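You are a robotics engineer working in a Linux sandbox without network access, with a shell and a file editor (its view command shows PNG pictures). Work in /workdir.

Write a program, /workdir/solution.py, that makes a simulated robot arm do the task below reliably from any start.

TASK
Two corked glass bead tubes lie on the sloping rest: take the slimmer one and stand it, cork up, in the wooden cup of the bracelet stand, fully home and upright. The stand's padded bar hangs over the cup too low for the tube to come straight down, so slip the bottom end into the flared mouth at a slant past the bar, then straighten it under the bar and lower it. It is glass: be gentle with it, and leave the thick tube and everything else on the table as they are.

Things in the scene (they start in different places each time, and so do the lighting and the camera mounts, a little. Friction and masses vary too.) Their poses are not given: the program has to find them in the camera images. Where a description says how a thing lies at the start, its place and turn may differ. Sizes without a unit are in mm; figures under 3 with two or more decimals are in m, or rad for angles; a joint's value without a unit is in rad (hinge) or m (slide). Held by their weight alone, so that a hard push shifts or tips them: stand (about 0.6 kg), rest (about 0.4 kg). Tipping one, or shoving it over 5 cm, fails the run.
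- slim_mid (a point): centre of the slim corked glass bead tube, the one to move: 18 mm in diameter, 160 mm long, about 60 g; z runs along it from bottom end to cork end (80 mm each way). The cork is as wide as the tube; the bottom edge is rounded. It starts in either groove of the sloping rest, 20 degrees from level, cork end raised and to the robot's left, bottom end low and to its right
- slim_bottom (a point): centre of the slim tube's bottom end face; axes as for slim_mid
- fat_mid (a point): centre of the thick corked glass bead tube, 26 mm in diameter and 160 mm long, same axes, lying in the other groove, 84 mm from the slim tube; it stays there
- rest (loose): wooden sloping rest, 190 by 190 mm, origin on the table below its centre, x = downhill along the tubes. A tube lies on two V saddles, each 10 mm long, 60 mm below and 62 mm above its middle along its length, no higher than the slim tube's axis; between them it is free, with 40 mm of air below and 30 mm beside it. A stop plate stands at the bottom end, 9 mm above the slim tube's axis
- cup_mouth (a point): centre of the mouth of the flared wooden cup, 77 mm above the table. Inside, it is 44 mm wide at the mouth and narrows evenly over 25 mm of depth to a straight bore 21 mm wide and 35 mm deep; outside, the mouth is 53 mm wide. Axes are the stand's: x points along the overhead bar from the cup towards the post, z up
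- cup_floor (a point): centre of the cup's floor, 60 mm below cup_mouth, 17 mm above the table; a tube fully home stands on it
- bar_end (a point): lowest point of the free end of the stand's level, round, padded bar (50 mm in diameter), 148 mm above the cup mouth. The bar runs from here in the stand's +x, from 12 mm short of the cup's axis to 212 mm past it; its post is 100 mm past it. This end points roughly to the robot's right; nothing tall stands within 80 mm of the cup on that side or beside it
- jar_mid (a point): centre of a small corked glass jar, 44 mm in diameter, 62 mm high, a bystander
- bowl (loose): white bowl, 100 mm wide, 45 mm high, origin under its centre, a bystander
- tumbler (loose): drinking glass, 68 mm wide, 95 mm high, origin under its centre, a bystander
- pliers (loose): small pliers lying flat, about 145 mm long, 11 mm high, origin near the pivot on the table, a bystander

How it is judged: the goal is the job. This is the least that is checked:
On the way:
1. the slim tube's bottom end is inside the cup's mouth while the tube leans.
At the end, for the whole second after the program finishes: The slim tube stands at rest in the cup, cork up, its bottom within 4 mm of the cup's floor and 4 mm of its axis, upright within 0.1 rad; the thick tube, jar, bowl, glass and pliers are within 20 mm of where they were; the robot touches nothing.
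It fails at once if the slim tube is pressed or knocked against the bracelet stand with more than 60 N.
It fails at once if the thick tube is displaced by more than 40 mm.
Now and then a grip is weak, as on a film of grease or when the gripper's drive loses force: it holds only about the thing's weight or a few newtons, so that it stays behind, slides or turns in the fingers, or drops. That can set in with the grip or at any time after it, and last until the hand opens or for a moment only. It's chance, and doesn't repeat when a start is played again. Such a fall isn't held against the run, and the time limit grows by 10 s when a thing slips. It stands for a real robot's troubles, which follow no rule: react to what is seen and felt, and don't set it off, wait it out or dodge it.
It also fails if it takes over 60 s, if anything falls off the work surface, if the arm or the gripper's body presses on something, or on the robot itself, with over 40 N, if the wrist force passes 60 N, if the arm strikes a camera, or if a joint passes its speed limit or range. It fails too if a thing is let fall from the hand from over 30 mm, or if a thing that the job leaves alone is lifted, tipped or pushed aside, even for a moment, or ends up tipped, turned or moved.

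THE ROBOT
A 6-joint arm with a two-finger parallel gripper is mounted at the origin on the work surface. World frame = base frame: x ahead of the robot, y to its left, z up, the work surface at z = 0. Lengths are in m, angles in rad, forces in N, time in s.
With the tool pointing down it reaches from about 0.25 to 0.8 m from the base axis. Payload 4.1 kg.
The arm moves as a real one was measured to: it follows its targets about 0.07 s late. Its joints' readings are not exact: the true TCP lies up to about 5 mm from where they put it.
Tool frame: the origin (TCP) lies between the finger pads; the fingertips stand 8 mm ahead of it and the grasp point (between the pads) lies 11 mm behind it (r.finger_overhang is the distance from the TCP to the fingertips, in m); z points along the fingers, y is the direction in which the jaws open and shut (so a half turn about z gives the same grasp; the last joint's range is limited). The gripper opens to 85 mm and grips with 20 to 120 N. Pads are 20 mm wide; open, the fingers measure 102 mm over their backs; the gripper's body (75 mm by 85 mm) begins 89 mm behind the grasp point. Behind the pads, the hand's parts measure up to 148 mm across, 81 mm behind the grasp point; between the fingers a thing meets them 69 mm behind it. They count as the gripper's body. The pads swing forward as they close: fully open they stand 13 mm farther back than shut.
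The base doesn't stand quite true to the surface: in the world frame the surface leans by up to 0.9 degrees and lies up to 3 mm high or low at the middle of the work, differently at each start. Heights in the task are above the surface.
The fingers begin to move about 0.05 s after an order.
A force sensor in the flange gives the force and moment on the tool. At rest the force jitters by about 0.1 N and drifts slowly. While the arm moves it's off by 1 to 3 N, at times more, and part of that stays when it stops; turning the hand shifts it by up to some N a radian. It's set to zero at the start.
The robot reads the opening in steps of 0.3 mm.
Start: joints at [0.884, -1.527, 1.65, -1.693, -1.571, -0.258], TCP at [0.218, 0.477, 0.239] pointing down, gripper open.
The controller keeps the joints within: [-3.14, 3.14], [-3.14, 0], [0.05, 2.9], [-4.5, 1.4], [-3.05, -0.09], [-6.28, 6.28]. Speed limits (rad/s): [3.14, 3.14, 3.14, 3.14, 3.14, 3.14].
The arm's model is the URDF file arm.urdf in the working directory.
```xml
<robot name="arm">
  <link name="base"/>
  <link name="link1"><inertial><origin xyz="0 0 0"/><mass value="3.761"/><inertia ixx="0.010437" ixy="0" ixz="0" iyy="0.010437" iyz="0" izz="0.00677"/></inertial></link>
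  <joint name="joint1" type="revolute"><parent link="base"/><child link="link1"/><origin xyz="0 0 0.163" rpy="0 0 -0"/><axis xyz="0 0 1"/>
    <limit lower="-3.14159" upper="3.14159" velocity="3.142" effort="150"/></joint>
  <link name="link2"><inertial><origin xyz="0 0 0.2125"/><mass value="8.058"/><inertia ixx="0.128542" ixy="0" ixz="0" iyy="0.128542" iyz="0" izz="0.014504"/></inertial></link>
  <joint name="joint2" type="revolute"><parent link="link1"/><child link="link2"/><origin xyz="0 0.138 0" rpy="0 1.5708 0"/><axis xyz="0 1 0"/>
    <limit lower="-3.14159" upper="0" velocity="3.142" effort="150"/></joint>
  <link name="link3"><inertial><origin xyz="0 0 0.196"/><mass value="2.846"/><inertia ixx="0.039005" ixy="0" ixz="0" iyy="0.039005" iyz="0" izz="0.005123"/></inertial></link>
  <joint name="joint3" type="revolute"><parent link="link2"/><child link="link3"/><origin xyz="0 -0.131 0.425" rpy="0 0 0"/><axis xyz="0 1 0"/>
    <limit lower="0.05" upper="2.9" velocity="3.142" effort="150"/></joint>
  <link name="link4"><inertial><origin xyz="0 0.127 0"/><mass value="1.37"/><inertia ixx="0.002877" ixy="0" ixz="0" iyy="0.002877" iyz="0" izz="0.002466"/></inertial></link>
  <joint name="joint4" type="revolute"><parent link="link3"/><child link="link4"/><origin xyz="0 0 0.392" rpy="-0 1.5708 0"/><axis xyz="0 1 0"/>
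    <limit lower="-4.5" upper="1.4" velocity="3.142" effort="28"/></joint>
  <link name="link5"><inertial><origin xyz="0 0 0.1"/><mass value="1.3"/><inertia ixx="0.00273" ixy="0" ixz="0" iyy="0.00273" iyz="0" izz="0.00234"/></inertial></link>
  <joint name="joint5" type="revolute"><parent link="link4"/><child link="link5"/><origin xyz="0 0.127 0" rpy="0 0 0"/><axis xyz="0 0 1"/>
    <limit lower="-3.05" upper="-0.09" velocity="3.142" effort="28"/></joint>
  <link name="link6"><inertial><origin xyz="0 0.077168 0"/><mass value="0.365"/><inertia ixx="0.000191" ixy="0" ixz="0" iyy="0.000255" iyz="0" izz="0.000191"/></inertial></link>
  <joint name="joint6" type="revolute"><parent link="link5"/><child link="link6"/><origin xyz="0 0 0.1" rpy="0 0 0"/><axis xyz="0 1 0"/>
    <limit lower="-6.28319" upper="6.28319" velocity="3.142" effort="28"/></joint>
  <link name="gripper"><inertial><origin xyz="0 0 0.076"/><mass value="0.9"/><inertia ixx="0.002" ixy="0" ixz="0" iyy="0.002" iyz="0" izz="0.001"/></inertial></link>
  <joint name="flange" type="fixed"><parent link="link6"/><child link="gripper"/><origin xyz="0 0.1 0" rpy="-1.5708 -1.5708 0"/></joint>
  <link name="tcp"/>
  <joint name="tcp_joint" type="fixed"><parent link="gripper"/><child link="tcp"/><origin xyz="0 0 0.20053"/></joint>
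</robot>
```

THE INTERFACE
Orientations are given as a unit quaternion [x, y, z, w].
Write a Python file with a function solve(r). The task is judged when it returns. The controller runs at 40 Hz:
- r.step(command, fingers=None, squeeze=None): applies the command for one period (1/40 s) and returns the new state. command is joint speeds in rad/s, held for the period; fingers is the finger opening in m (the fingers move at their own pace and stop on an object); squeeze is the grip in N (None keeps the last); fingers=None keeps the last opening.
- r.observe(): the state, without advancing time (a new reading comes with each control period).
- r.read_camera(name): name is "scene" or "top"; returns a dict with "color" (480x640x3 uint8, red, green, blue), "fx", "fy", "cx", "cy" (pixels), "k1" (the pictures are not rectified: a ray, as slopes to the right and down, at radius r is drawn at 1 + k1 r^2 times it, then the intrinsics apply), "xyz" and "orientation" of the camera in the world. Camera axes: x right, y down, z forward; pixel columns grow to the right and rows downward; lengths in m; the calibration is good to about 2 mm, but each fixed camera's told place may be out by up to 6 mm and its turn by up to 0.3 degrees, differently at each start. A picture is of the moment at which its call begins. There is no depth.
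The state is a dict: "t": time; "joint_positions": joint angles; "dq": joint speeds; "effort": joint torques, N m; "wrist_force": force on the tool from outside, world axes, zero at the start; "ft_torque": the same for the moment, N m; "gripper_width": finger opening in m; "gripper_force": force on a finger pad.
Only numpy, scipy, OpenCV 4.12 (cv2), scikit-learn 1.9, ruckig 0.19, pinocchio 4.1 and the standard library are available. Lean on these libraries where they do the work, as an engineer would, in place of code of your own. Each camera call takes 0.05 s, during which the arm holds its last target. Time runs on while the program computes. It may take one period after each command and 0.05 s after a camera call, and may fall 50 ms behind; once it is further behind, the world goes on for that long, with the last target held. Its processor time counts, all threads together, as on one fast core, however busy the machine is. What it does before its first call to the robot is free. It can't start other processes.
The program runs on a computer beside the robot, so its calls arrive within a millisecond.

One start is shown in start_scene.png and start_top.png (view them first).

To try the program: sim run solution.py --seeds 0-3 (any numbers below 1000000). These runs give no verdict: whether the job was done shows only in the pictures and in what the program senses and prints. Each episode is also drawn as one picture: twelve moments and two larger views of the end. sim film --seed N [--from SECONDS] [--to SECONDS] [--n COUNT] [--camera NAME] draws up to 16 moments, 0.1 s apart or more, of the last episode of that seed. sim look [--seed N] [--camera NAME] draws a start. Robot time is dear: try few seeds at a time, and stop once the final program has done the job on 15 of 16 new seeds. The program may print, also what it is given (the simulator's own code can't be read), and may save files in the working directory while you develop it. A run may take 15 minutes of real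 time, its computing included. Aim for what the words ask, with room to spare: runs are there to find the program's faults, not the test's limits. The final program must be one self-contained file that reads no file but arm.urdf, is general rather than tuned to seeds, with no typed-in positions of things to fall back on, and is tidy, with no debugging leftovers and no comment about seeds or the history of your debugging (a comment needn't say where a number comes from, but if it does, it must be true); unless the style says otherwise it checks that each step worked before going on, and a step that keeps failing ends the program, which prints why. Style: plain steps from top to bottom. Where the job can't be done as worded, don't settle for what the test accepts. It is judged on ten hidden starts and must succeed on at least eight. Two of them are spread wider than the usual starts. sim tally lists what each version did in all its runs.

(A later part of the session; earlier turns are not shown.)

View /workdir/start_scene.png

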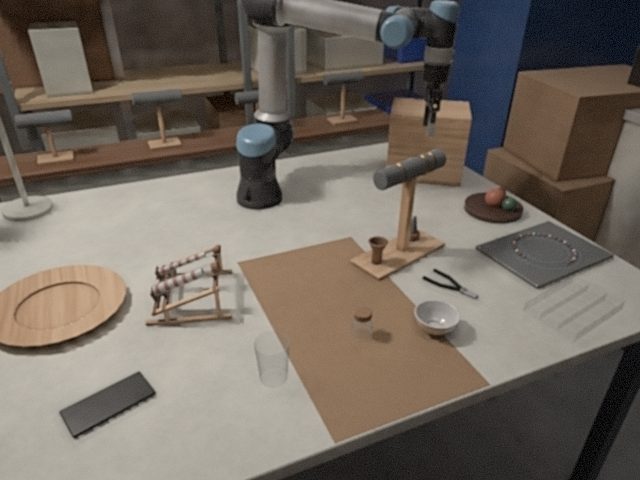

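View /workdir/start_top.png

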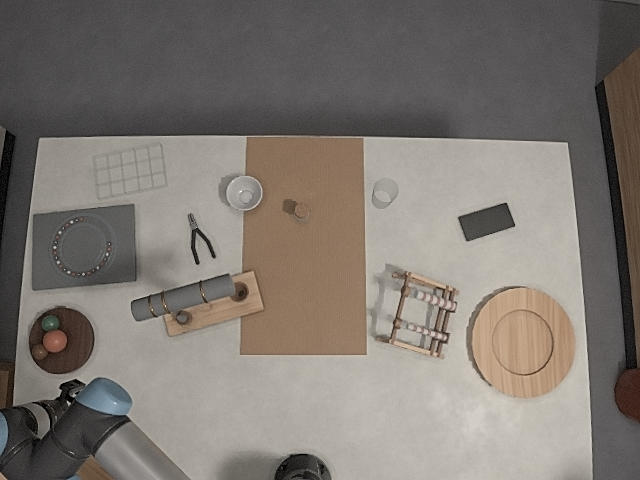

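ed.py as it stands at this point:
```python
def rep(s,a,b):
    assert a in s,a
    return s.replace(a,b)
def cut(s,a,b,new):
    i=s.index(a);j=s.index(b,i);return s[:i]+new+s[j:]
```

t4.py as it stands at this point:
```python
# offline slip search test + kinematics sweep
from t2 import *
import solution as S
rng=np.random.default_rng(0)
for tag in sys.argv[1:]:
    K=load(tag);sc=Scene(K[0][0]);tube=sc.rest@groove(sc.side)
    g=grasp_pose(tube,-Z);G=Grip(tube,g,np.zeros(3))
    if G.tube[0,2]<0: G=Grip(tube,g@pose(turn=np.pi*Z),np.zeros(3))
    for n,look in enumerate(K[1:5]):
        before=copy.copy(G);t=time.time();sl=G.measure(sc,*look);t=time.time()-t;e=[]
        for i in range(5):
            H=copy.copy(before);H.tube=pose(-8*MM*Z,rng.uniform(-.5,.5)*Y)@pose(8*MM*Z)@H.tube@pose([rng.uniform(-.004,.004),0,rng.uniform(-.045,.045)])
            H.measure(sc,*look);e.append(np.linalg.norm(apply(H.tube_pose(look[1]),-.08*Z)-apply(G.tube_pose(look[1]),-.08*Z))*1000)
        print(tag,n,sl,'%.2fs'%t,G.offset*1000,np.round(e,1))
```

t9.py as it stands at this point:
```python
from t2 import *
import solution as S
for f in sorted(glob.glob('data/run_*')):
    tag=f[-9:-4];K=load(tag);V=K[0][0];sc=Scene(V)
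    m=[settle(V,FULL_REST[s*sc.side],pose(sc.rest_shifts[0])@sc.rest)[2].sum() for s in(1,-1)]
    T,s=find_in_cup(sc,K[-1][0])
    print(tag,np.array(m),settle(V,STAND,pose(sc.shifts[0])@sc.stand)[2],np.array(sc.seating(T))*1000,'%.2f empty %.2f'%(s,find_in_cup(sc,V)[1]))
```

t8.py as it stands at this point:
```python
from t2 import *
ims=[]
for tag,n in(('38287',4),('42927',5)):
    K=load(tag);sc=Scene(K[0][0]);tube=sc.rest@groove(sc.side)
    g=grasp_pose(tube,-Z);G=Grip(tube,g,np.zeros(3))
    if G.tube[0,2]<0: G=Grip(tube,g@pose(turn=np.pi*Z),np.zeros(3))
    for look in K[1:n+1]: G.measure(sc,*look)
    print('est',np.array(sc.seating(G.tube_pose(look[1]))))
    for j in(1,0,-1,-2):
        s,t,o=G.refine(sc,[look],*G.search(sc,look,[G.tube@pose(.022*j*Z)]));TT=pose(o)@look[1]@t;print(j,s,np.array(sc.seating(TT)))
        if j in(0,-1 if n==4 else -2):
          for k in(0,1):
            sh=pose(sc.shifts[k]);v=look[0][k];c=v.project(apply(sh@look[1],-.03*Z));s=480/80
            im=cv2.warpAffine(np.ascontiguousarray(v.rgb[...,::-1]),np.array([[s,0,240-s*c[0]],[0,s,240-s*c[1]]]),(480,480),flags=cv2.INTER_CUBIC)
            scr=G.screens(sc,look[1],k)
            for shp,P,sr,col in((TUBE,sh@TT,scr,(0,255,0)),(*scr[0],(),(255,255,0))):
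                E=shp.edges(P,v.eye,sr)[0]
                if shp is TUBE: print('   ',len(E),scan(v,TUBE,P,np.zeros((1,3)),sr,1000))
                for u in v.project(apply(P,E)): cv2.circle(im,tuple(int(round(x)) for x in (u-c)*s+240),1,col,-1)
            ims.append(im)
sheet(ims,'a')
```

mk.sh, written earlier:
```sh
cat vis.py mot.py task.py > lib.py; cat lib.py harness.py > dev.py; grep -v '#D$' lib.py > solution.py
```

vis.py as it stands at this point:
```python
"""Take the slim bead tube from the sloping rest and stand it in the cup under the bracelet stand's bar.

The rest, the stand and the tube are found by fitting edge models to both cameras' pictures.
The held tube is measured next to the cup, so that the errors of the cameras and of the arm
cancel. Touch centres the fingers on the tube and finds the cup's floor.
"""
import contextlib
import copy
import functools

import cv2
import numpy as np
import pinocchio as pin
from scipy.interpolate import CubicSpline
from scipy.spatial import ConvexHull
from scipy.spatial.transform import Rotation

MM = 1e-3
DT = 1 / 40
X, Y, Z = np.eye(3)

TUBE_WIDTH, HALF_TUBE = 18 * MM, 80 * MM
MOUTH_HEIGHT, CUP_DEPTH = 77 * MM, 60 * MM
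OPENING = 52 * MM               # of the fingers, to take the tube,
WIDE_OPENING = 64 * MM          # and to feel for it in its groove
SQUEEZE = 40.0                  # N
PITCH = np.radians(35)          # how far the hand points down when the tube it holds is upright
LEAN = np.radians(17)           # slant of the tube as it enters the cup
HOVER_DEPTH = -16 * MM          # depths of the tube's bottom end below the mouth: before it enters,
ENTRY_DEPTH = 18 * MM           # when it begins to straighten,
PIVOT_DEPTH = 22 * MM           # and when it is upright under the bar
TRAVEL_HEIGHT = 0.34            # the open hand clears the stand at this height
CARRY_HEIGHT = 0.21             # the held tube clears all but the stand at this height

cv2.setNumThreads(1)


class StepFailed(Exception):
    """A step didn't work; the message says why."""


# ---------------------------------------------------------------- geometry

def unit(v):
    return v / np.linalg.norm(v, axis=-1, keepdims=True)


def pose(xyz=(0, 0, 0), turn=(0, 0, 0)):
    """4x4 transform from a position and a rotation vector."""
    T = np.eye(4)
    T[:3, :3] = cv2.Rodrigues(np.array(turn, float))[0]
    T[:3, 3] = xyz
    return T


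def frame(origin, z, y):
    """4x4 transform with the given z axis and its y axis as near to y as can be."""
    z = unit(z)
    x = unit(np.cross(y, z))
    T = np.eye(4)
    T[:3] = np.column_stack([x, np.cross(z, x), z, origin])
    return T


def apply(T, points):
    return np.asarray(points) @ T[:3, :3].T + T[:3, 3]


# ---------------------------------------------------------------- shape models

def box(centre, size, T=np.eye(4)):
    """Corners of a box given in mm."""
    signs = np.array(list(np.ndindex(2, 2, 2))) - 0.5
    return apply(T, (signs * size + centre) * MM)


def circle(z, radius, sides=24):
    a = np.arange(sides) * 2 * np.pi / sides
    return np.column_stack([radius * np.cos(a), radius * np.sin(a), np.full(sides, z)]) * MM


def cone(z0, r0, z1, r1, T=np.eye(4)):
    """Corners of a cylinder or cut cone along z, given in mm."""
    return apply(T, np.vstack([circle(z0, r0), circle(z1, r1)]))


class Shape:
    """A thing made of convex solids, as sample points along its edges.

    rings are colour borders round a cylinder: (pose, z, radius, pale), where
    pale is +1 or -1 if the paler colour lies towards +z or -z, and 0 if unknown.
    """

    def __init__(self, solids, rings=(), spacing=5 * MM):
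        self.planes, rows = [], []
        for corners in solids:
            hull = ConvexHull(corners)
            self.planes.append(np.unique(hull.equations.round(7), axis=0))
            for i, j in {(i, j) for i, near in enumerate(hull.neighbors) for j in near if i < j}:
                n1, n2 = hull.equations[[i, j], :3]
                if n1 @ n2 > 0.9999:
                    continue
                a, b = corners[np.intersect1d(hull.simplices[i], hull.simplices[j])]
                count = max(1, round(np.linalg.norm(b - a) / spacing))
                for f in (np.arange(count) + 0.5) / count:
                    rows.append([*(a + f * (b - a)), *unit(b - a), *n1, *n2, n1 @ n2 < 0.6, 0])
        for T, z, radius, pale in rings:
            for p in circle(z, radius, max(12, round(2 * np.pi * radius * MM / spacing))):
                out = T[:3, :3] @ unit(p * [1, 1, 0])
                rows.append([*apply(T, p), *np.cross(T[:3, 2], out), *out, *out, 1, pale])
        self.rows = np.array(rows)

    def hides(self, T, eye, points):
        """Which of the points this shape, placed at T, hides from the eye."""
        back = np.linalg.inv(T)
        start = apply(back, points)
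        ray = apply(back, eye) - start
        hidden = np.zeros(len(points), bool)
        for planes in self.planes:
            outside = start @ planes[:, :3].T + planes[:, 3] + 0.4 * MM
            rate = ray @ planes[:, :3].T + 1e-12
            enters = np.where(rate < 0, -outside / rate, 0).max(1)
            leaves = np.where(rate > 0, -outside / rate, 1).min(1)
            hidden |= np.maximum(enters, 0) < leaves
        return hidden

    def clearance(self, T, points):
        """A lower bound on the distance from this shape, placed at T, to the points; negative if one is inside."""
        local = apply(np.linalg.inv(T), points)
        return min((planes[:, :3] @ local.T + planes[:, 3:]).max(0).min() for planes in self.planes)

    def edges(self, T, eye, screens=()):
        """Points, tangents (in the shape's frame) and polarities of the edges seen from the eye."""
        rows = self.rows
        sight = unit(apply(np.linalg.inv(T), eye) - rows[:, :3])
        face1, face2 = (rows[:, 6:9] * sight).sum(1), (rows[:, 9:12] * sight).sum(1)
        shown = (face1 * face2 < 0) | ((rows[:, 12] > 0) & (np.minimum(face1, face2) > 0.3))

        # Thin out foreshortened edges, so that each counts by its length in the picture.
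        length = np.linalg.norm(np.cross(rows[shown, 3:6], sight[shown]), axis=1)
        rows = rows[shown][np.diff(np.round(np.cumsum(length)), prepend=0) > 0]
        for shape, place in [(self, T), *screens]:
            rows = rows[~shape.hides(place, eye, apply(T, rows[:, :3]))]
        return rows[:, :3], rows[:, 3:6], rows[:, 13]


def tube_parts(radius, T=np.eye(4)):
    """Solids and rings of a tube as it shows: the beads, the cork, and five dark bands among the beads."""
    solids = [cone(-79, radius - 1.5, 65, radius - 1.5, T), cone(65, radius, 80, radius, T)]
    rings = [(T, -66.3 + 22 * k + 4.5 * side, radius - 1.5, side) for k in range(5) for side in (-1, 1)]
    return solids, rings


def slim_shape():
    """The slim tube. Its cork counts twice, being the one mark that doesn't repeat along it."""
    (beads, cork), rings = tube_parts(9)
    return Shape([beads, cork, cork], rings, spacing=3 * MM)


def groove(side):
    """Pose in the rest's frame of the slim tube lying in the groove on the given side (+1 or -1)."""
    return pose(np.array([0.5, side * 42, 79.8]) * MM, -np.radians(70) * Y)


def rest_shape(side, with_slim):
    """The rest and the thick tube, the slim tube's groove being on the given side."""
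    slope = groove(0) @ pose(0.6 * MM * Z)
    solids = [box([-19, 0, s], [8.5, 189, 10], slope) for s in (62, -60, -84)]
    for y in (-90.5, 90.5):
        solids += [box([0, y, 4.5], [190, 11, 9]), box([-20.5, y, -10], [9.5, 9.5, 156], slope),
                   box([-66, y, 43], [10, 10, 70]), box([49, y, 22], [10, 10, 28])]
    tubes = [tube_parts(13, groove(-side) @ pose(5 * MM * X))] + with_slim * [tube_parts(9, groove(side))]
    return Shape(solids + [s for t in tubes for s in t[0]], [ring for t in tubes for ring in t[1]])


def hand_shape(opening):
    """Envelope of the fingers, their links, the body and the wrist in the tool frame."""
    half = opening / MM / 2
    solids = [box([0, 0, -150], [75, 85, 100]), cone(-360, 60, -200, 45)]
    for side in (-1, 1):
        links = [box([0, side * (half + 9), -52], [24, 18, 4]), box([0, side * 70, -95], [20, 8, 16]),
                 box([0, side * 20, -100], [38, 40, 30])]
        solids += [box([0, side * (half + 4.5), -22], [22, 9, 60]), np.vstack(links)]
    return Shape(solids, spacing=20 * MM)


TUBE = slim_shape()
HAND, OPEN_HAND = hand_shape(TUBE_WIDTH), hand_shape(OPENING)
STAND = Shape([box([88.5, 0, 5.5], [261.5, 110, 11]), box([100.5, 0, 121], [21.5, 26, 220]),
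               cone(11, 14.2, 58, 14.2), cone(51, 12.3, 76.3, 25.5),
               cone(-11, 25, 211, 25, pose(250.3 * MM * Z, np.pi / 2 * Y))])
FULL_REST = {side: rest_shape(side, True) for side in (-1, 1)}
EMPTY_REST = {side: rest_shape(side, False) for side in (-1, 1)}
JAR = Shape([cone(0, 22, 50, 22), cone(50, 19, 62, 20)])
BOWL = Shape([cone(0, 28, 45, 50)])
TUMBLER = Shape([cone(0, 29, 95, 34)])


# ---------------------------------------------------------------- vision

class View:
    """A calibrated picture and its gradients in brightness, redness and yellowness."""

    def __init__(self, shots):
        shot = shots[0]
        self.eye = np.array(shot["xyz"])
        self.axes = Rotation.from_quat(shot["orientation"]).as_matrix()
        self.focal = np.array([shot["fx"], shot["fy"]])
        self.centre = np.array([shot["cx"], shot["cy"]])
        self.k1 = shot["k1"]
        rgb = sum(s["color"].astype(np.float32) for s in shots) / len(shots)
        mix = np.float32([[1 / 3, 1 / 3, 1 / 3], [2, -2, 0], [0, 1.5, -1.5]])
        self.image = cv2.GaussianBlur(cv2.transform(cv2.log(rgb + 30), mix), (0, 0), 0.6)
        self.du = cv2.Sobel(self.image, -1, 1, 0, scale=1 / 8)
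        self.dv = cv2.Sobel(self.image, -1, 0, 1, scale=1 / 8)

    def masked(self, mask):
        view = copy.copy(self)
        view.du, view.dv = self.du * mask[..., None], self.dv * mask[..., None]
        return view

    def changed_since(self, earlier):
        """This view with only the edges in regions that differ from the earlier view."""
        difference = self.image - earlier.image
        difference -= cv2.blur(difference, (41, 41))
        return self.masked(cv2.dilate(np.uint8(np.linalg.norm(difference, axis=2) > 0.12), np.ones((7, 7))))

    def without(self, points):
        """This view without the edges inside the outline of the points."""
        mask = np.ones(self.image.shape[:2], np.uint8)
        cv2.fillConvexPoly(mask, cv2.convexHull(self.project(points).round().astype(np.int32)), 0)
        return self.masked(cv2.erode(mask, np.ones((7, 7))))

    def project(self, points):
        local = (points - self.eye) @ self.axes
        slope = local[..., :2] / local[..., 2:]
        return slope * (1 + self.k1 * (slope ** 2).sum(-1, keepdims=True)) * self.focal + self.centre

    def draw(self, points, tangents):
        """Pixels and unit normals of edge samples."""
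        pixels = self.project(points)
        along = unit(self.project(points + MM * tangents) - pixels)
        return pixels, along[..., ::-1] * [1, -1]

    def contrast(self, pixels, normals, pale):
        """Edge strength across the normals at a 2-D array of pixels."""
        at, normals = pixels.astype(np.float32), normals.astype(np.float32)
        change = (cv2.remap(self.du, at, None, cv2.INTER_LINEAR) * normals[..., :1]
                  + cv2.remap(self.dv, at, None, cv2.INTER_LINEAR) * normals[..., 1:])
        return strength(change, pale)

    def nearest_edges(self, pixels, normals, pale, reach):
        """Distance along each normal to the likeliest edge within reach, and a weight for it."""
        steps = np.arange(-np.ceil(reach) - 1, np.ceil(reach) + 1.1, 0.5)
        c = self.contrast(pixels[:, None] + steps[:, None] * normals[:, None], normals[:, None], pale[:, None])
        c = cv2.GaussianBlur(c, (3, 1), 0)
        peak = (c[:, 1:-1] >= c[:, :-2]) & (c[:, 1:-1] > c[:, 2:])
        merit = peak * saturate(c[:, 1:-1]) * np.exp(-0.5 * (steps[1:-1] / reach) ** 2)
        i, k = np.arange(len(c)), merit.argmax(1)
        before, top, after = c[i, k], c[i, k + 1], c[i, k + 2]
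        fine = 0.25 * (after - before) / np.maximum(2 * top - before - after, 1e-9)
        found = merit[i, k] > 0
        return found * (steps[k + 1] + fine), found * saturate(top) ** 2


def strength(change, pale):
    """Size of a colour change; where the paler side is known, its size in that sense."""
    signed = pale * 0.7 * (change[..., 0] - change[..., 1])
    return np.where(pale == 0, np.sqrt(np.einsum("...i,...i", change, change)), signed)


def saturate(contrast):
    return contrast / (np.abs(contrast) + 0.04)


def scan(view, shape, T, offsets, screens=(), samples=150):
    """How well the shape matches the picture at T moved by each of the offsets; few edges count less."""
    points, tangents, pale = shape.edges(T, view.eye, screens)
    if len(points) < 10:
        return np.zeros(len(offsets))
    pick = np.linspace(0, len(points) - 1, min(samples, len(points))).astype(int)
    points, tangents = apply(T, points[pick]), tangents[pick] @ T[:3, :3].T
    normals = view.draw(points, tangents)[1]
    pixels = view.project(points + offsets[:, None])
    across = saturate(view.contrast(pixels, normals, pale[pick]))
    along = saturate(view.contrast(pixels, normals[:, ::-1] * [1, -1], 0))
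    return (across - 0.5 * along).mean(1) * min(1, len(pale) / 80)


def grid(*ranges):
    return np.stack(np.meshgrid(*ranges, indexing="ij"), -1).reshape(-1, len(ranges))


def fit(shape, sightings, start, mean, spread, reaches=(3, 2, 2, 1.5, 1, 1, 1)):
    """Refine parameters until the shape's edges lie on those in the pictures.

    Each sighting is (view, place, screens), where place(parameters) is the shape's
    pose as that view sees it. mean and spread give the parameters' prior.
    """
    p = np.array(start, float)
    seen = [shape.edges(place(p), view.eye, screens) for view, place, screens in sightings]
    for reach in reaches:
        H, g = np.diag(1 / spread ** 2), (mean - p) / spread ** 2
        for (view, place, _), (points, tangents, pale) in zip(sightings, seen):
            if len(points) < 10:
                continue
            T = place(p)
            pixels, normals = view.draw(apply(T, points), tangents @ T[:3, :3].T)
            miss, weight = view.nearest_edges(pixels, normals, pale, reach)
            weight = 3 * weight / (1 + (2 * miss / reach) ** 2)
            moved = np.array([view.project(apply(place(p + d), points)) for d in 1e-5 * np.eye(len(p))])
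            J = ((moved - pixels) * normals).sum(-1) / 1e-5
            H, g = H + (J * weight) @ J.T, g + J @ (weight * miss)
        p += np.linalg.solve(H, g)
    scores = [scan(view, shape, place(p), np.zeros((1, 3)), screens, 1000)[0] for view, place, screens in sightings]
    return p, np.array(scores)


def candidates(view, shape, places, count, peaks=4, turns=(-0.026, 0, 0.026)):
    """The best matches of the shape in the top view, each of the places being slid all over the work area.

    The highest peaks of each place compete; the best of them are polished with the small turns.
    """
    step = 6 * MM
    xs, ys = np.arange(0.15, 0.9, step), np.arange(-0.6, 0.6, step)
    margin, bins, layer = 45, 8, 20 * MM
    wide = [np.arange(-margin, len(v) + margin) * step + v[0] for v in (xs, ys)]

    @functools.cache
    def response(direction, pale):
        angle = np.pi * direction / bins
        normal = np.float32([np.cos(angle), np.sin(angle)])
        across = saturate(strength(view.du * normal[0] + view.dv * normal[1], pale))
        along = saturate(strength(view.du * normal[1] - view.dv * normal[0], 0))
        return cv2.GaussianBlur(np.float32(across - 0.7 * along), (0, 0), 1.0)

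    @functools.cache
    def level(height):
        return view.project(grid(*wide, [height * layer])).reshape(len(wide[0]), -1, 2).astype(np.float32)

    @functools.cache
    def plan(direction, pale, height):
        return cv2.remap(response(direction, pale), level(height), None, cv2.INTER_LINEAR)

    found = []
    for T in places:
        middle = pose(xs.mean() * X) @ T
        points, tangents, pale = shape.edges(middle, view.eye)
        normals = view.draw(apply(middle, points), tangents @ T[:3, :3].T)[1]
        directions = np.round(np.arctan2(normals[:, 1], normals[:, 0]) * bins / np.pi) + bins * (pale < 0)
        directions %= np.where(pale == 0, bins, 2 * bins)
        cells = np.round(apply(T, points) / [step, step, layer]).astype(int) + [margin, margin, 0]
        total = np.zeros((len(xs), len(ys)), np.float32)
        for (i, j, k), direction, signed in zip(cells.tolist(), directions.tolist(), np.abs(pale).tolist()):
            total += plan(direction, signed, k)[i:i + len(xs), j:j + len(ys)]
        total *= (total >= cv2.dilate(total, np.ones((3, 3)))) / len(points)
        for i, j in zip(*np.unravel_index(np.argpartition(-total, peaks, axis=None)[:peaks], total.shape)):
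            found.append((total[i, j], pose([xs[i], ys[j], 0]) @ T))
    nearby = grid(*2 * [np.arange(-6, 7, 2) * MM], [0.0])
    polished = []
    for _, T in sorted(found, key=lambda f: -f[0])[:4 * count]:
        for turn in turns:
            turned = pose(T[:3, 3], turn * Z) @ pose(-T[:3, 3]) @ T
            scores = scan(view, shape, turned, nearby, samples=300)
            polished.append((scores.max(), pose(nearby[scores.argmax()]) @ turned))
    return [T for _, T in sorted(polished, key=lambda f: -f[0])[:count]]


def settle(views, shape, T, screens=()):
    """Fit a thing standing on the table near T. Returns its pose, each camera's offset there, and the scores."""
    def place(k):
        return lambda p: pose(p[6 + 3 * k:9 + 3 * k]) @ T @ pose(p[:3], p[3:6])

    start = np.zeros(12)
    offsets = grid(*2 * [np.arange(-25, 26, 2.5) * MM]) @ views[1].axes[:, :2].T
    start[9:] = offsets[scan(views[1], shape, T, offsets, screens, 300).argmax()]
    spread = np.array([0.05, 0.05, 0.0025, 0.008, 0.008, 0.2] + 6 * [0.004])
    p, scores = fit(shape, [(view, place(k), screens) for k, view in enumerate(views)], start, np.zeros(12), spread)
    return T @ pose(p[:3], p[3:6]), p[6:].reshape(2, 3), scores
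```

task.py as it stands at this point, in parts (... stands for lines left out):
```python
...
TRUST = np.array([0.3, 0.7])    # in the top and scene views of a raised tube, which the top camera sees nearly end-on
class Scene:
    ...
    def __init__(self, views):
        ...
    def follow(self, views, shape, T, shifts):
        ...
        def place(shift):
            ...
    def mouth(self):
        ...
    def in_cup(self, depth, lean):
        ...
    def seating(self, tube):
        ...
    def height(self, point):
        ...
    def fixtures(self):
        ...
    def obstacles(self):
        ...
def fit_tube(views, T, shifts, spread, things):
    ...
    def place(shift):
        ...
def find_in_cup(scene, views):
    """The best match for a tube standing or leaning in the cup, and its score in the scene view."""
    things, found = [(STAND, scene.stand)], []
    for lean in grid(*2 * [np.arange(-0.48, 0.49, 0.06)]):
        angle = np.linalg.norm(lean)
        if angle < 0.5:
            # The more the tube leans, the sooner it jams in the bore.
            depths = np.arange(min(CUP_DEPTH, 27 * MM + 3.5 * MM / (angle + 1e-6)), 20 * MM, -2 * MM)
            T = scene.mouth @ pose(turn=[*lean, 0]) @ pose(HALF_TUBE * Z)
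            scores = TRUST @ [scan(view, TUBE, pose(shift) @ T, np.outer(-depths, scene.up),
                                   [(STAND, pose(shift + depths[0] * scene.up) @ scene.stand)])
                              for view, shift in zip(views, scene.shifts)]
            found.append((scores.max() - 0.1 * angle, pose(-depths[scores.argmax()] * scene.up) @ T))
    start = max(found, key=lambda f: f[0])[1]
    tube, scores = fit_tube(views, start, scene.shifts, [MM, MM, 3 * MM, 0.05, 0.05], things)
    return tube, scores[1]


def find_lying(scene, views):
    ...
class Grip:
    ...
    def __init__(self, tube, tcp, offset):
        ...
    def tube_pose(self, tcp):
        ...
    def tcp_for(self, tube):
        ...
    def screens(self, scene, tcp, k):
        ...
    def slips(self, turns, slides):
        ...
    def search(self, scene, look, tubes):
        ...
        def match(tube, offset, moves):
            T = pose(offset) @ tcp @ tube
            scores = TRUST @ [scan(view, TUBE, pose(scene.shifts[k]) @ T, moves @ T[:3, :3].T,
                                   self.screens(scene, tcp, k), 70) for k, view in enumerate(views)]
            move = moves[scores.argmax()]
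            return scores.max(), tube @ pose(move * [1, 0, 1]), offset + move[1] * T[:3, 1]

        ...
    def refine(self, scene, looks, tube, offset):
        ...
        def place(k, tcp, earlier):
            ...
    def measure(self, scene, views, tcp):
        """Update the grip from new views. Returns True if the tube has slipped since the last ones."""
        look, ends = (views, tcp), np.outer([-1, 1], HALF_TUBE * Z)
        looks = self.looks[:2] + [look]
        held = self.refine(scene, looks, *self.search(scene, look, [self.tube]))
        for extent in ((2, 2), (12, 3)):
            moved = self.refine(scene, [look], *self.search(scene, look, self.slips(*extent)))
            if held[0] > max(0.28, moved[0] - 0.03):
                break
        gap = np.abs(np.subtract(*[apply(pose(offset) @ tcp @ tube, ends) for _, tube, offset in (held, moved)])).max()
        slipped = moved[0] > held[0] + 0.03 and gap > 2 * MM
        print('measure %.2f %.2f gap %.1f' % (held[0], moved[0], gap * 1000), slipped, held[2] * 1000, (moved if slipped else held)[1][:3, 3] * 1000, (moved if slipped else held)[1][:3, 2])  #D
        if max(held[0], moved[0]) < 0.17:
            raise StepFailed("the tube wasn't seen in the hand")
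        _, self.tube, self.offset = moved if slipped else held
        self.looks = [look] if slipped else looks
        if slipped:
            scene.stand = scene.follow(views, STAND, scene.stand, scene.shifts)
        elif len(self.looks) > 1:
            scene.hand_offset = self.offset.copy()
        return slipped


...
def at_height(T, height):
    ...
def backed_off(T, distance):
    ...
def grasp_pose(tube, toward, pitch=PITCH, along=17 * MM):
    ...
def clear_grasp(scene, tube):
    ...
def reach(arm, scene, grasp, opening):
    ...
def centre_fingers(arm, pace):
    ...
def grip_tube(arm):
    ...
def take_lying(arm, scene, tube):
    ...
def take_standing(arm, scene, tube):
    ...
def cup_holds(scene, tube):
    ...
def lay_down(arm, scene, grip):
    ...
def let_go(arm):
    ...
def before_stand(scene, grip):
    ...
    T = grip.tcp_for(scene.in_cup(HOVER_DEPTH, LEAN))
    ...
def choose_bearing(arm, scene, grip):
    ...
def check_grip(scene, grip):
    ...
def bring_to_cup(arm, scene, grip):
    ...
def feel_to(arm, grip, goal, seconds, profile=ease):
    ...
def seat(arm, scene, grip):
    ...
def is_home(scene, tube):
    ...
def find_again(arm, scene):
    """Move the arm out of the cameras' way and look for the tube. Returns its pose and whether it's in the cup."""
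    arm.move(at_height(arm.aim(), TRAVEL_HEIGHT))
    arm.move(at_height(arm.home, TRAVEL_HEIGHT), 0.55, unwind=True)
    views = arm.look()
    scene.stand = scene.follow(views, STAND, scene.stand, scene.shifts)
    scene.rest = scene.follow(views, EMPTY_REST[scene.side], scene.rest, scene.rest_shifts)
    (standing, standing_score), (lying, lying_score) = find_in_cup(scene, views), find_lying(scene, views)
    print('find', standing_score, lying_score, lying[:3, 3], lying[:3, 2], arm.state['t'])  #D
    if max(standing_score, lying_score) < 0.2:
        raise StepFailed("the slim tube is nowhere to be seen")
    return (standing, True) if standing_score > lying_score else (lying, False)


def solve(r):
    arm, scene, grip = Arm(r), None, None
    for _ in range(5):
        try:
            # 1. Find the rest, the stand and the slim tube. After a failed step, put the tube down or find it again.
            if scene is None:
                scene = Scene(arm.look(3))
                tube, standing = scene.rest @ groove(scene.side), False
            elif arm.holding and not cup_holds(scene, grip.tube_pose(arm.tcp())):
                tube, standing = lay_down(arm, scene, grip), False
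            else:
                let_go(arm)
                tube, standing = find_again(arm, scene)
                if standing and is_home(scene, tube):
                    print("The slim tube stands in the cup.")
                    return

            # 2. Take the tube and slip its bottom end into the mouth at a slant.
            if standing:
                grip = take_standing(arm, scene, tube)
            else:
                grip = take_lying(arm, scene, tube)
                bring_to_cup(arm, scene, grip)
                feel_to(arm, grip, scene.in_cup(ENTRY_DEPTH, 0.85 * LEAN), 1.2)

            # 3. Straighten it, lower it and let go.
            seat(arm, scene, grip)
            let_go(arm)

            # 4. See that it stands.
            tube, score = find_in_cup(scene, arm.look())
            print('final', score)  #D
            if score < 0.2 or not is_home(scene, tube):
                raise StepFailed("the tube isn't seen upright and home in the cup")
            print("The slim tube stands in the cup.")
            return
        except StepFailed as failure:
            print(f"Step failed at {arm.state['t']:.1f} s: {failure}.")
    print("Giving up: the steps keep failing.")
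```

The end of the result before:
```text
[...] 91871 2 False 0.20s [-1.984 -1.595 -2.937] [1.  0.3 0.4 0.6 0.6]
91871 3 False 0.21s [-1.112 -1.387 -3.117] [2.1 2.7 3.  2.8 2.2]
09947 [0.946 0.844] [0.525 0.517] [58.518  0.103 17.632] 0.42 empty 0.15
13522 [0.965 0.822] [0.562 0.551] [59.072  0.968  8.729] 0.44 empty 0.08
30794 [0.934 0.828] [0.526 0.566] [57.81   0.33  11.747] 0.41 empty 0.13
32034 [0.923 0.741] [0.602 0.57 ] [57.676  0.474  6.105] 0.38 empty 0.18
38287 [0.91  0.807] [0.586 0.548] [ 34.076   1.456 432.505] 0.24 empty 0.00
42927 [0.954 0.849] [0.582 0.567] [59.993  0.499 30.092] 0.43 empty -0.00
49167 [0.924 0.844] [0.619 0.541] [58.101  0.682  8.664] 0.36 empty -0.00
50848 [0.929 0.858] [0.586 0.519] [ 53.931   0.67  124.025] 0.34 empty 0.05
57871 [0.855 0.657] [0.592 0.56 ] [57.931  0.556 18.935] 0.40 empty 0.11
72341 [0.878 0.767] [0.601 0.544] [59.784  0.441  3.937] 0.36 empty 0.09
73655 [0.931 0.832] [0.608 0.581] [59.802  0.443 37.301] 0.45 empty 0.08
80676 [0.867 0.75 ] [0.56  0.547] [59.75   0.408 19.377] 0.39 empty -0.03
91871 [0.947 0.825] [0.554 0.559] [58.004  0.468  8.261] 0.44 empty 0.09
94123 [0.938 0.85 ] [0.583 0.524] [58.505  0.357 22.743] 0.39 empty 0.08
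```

```bash
cd /workdir; python3 - <<'E'
from ed import *
s=open('vis.py').read()
s=rep(s,"    return (across - 0.5 * along).mean(1) * min(1, len(pale) / 80)","    return CHANCE + ((across - 0.5 * along).mean(1) - CHANCE) * min(1, len(pale) / 80)")
s=rep(s,"        return np.zeros(len(offsets))","        return np.full(len(offsets), CHANCE)")
s=rep(s,"class View:","CHANCE = 0.16     # the score of a match that says nothing either way\n\n\nclass View:")
open('vis.py','w').write(s)
s=open('task.py').read()
s=rep(s,"            return scores.max(), tube @ pose(move","            under_floor = scene.seating(T @ pose(move))[0] > CUP_DEPTH + 6 * MM\n            return scores.max() - under_floor, tube @ pose(move")
s=rep(s,"scores.max() - 0.1 * angle","scores.max() - 0.3 * min(angle, 0.12)")
s=rep(s,"[MM, MM, 3 * MM, 0.05, 0.05]","[MM, MM, 2 * MM, 0.03, 0.03]")
s=rep(s,"moved[0]) < 0.17","moved[0]) < 0.19");s=rep(s,"lying_score) < 0.2:","lying_score) < 0.25:");s=rep(s,"if score < 0.2 or","if score < 0.22 or")
open('task.py','w').write(s)
E
sh mk.sh; export OMP_NUM_THREADS=1; python3 t4.py 50848 32034 > o4 & python3 t9.py >o2 & python3 t8.py | grep est; wait; cat o4 o2; sim run dev.py --seeds 20-27 | grep -v -e drawn -e room -e seat -e scene
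```

```text
est [0.035 0.004 0.404]
est [0.064 0.006 0.056]
50848 0 False 0.25s [-0.073 -0.459 -1.084] [0.1 0.  0.1 0.2 0. ]
50848 1 False 0.24s [ 1.494 -0.377  0.073] [6.9 0.7 1.1 0.6 0.8]
50848 2 False 0.20s [ 1.845 -0.134  0.598] [3.2 3.2 2.7 2.9 3.3]
50848 3 False 0.20s [ 1.773 -0.4    0.429] [1.9 2.2 2.1 2.1 2.3]
32034 0 False 0.23s [ 0.194 -0.31  -0.545] [0.1 0.3 0.1 0.3 0.1]
32034 1 False 0.24s [-0.139  0.119  0.057] [ 1.4 15.   1.5  0.8  1.2]
32034 2 False 0.21s [-0.804  0.161 -0.078] [1.2 0.5 0.6 0.7 0.6]
32034 3 False 0.20s [-0.729 -0.411  0.044] [0.8 0.8 1.2 0.7 0.8]
09947 [0.946 0.844] [0.525 0.517] [58.634  0.153 16.793] 0.43 empty 0.15
13522 [0.965 0.822] [0.562 0.551] [59.155  0.915  8.449] 0.45 empty 0.08
30794 [0.934 0.828] [0.526 0.566] [57.99   0.266 11.447] 0.40 empty 0.13
32034 [0.923 0.741] [0.602 0.57 ] [58.007  0.466  5.955] 0.39 empty 0.18
38287 [0.91  0.807] [0.586 0.548] [ 32.764   1.016 428.876] 0.26 empty 0.01
42927 [0.954 0.849] [0.582 0.567] [59.968  0.445 28.599] 0.43 empty 0.01
49167 [0.924 0.844] [0.619 0.541] [58.212  0.651  8.565] 0.36 empty -0.00
50848 [0.929 0.858] [0.586 0.519] [57.771  0.59  22.874] 0.37 empty 0.14
57871 [0.855 0.657] [0.592 0.56 ] [58.08   0.499 18.407] 0.40 empty 0.13
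72341 [0.878 0.767] [0.601 0.544] [59.805  0.445  3.763] 0.36 empty 0.09
73655 [0.931 0.832] [0.608 0.581] [58.628  0.312 18.218] 0.45 empty 0.08
80676 [0.867 0.75 ] [0.56  0.547] [59.711  0.313 17.948] 0.39 empty 0.13
91871 [0.947 0.825] [0.554 0.559] [58.197  0.436  8.092] 0.45 empty 0.08
94123 [0.938 0.85 ] [0.583 0.524] [58.567  0.277 22.148] 0.39 empty 0.10
seed 20: ran (28.73 s, 3.26 s of it while the program computed)
  peaks (forces smoothed over 0.04 s; joint_speed as a share of its limit): {'wrist_N': 5.55, 'joint_speed': 0.65}
  printed:
    centre 1.12 gap 6.1
    centre -0.86 gap 0.9
    width 15.5 force 39.0
    measure 0.38 0.38 gap 0.3 False [-4.843 -0.47   2.256] [-18.839   0.036  -7.667] [ 0.818  0.003 -0.575]
    measure 0.41 0.35 gap 3.7 False [0.099 0.617 2.38 ] [-13.634  -0.244  -7.803] [ 0.817  0.004 -0.577]
    measure 0.40 0.41 gap 0.3 False [0.107 0.462 2.182] [-13.717  -0.326  -8.008] [ 0.818  0.005 -0.576]
    measure 0.41 0.41 gap 0.5 False [0.293 0.389 2.258] [-13.546  -0.381  -7.761] [ 0.817  0.002 -0.576]
    contact [-0.932 -0.021  4.753] 33 89
    floor 0.05700656035150954
    final 0.40923832336980176
    home? 60.4 0.4 0.037
    The slim tube stands in the cup.
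    tag 88083 t 26.975
seed 21: ran (29.75 s, 3.25 s of it while the program computed)
  peaks (forces smoothed over 0.04 s; joint_speed as a share of its limit): {'wrist_N': 4.13, 'joint_speed': 0.65}
  printed:
    centre 0.88 gap 2.7
    centre -1.03 gap 0.9
    width 15.8 force 39.2
    measure 0.36 0.36 gap 0.1 False [-1.649 -0.859  0.235] [-24.747   0.003  -0.497] [ 0.824 -0.006 -0.566]
    measure 0.38 0.36 gap 16.1 False [ 3.362 -0.768  1.264] [-19.166  -0.544  -0.776] [ 0.818 -0.003 -0.575]
    measure 0.42 0.41 gap 0.3 False [ 3.174 -0.623  1.495] [-19.491  -0.548  -1.273] [ 0.819 -0.002 -0.573]
    measure 0.41 0.42 gap 0.2 False [ 3.369 -0.744  1.517] [-19.522  -0.59   -0.948] [ 0.818 -0.001 -0.575]
    contact [-1.035 -0.473  4.146] 47 89
    floor 0.058813918378866514
    final 0.42682212225891003
    home? 59.7 0.5 0.008
    The slim tube stands in the cup.
    tag 68736 t 27.9833
seed 22: ran (30.37 s, 3.23 s of it while the program computed)
  peaks (forces smoothed over 0.04 s; joint_speed as a share of its limit): {'wrist_N': 3.99, 'joint_speed': 0.65}
  printed:
    centre 1.38 gap 7.6
    centre -1.17 gap 0.9
    width 17.8 force 4.5
    width 15.5 force 39.6
    measure 0.34 0.34 gap 0.0 False [-5.786 -3.174 -0.092] [-22.026  -0.002   2.532] [ 0.821 -0.004 -0.571]
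    measure 0.36 0.35 gap 12.7 False [-2.585 -2.495  1.523] [-18.226  -0.338   1.479] [ 0.82  -0.001 -0.572]
    measure 0.40 0.38 gap 0.9 False [-2.618 -2.682  1.644] [-18.484  -0.258   1.697] [ 0.817  0.002 -0.577]
    measure 0.40 0.39 gap 1.0 False [-2.217 -3.21   1.817] [-18.251  -0.421   2.383] [ 0.815 -0.    -0.579]
    contact [ 0.069 -0.42   3.726] 47 89
    floor 0.05889069271485693
    final 0.3909017311620364
    home? 59.2 0.3 0.008
    The slim tube stands in the cup.
    tag 01397 t 28.6083
seed 23: ran (29.17 s, 3.25 s of it while the program computed)
  peaks (forces smoothed over 0.04 s; joint_speed as a share of its limit): {'wrist_N': 4.57, 'joint_speed': 0.65}
  printed:
    centre 0.85 gap 4.2
    centre -0.89 gap 0.9
    width 15.5 force 39.0
    measure 0.41 0.41 gap 0.0 False [-3.171 -0.358 -1.782] [-14.714  -0.03   -5.639] [ 0.82  -0.    -0.572]
    measure 0.43 0.43 gap 0.3 False [-1.982 -0.328 -1.47 ] [-13.407   0.071  -6.338] [ 0.818  0.003 -0.575]
    measure 0.42 0.42 gap 0.3 False [-2.048 -0.316 -1.405] [-13.517   0.2    -6.396] [ 0.816  0.006 -0.577]
    measure 0.43 0.43 gap 0.7 False [-1.995 -0.531 -1.415] [-13.455   0.22   -6.049] [ 0.817  0.004 -0.576]
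    contact [-0.464  0.111  3.674] 46 89
    floor 0.05877185520689883
    final 0.4380566043393167
    home? 59.3 0.3 0.006
    The slim tube stands in the cup.
    tag 34392 t 27.3917
seed 24: ran (28.72 s, 3.12 s of it while the program computed)
  peaks (forces smoothed over 0.04 s; joint_speed as a share of its limit): {'wrist_N': 5.95, 'joint_speed': 0.65}
  printed:
    centre 0.89 gap 7.1
    centre -0.66 gap 0.9
    width 15.5 force 39.0
    measure 0.31 0.30 gap 0.6 False [-5.35   1.123 -5.12 ] [-17.304  -0.084   1.816] [ 0.82   0.002 -0.572]
    measure 0.37 0.37 gap 1.6 False [-3.46   2.459 -2.316] [-13.472  -1.527   1.494] [ 0.806  0.003 -0.592]
    measure 0.37 0.36 gap 1.2 False [-2.504  3.351 -1.7  ] [-13.478  -2.225   0.841] [ 0.814  0.002 -0.58 ]
    measure 0.41 0.41 gap 1.2 False [-2.919  2.856 -0.757] [-13.675  -0.662   1.514] [ 0.812  0.002 -0.583]
    contact [-0.296 -0.319  4.363] 39 89
    floor 0.05782665164788084
    final 0.39199797627156074
    home? 58.8 0.2 0.035
    The slim tube stands in the cup.
    tag 79790 t 26.9583
seed 25: ran (30.57 s, 4.27 s of it while the program computed)
  peaks (forces smoothed over 0.04 s; joint_speed as a share of its limit): {'wrist_N': 6.41, 'joint_speed': 0.65}
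  printed:
    centre 0.57 gap 9.3
    width 16.4 force 21.1
    measure 0.28 0.37 gap 14.2 True [-9.545 -0.354 -3.188] [-10.402  -0.03    3.86 ] [ 0.655  0.008 -0.756]
    follow [-0.038 -0.038  0.   ]
    measure 0.42 0.42 gap 0.7 False [-7.426  0.039 -1.524] [-8.46   0.125  3.6  ] [ 0.657  0.008 -0.754]
    measure 0.41 0.40 gap 1.0 False [-7.486 -1.515 -1.08 ] [-8.56   0.234  5.384] [ 0.656  0.01  -0.755]
    measure 0.41 0.40 gap 1.6 False [-7.05  -2.269 -0.629] [-8.392  0.075  6.264] [ 0.658  0.009 -0.753]
    contact [-1.435 -1.083  5.115] 68 89
    floor 0.06159864510033952
    final 0.3966226003624622
    home? 60.0 0.5 0.011
    The slim tube stands in the cup.
    tag 03666 t 28.8417
seed 26: ran (28.77 s, 3.27 s of it while the program computed)
  peaks (forces smoothed over 0.04 s; joint_speed as a share of its limit): {'wrist_N': 5.29, 'joint_speed': 0.65}
  printed:
    centre 1.08 gap 8.1
    centre -0.96 gap 0.9
    width 15.5 force 39.0
    measure 0.39 0.39 gap 0.1 False [-7.238  2.652  2.857] [-15.871   0.047   0.236] [ 0.816  0.    -0.578]
    measure 0.45 0.44 gap 0.2 False [-7.307  2.793  3.   ] [-15.994  -0.073  -0.649] [ 0.811 -0.    -0.585]
    measure 0.42 0.42 gap 1.2 False [-7.382  2.91   3.169] [-16.208  -0.115  -0.644] [ 0.811 -0.001 -0.585]
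    measure 0.41 0.42 gap 1.5 False [-7.6    2.899  3.265] [-16.279  -0.074  -0.335] [ 0.812  0.001 -0.584]
    contact [-0.496 -0.423  4.038] 45 89
    floor 0.058686107080326746
    final 0.4278461251402784
    home? 60.3 0.2 0.040
    The slim tube stands in the cup.
    tag 76777 t 27.025
seed 27: ran (28.99 s, 3.09 s of it while the program computed)
  peaks (forces smoothed over 0.04 s; joint_speed as a share of its limit): {'wrist_N': 5.47, 'joint_speed': 0.65}
  printed:
    centre 0.74 gap 1.2
    centre -1.01 gap 0.9
    width 15.5 force 39.0
    measure 0.35 0.35 gap 0.0 False [-0.219  0.073  0.476] [-16.959   0.008  -2.056] [ 0.819  0.005 -0.574]
    measure 0.37 0.37 gap 0.9 False [0.931 0.556 1.215] [-15.577  -0.337  -3.485] [ 0.817  0.005 -0.576]
    measure 0.34 0.35 gap 1.4 False [0.951 0.488 1.192] [-15.875  -0.196  -3.576] [ 0.816  0.007 -0.578]
    measure 0.34 0.34 gap 0.7 False [0.73  0.076 1.315] [-16.096  -0.301  -2.431] [ 0.815  0.007 -0.58 ]
    contact [-0.013  0.37   4.89 ] 36 89
    floor 0.05741838616036404
    final 0.3436018129552581
    home? 57.9 0.3 0.014
    The slim tube stands in the cup.
    tag 50451 t 27.2583
8 run
```

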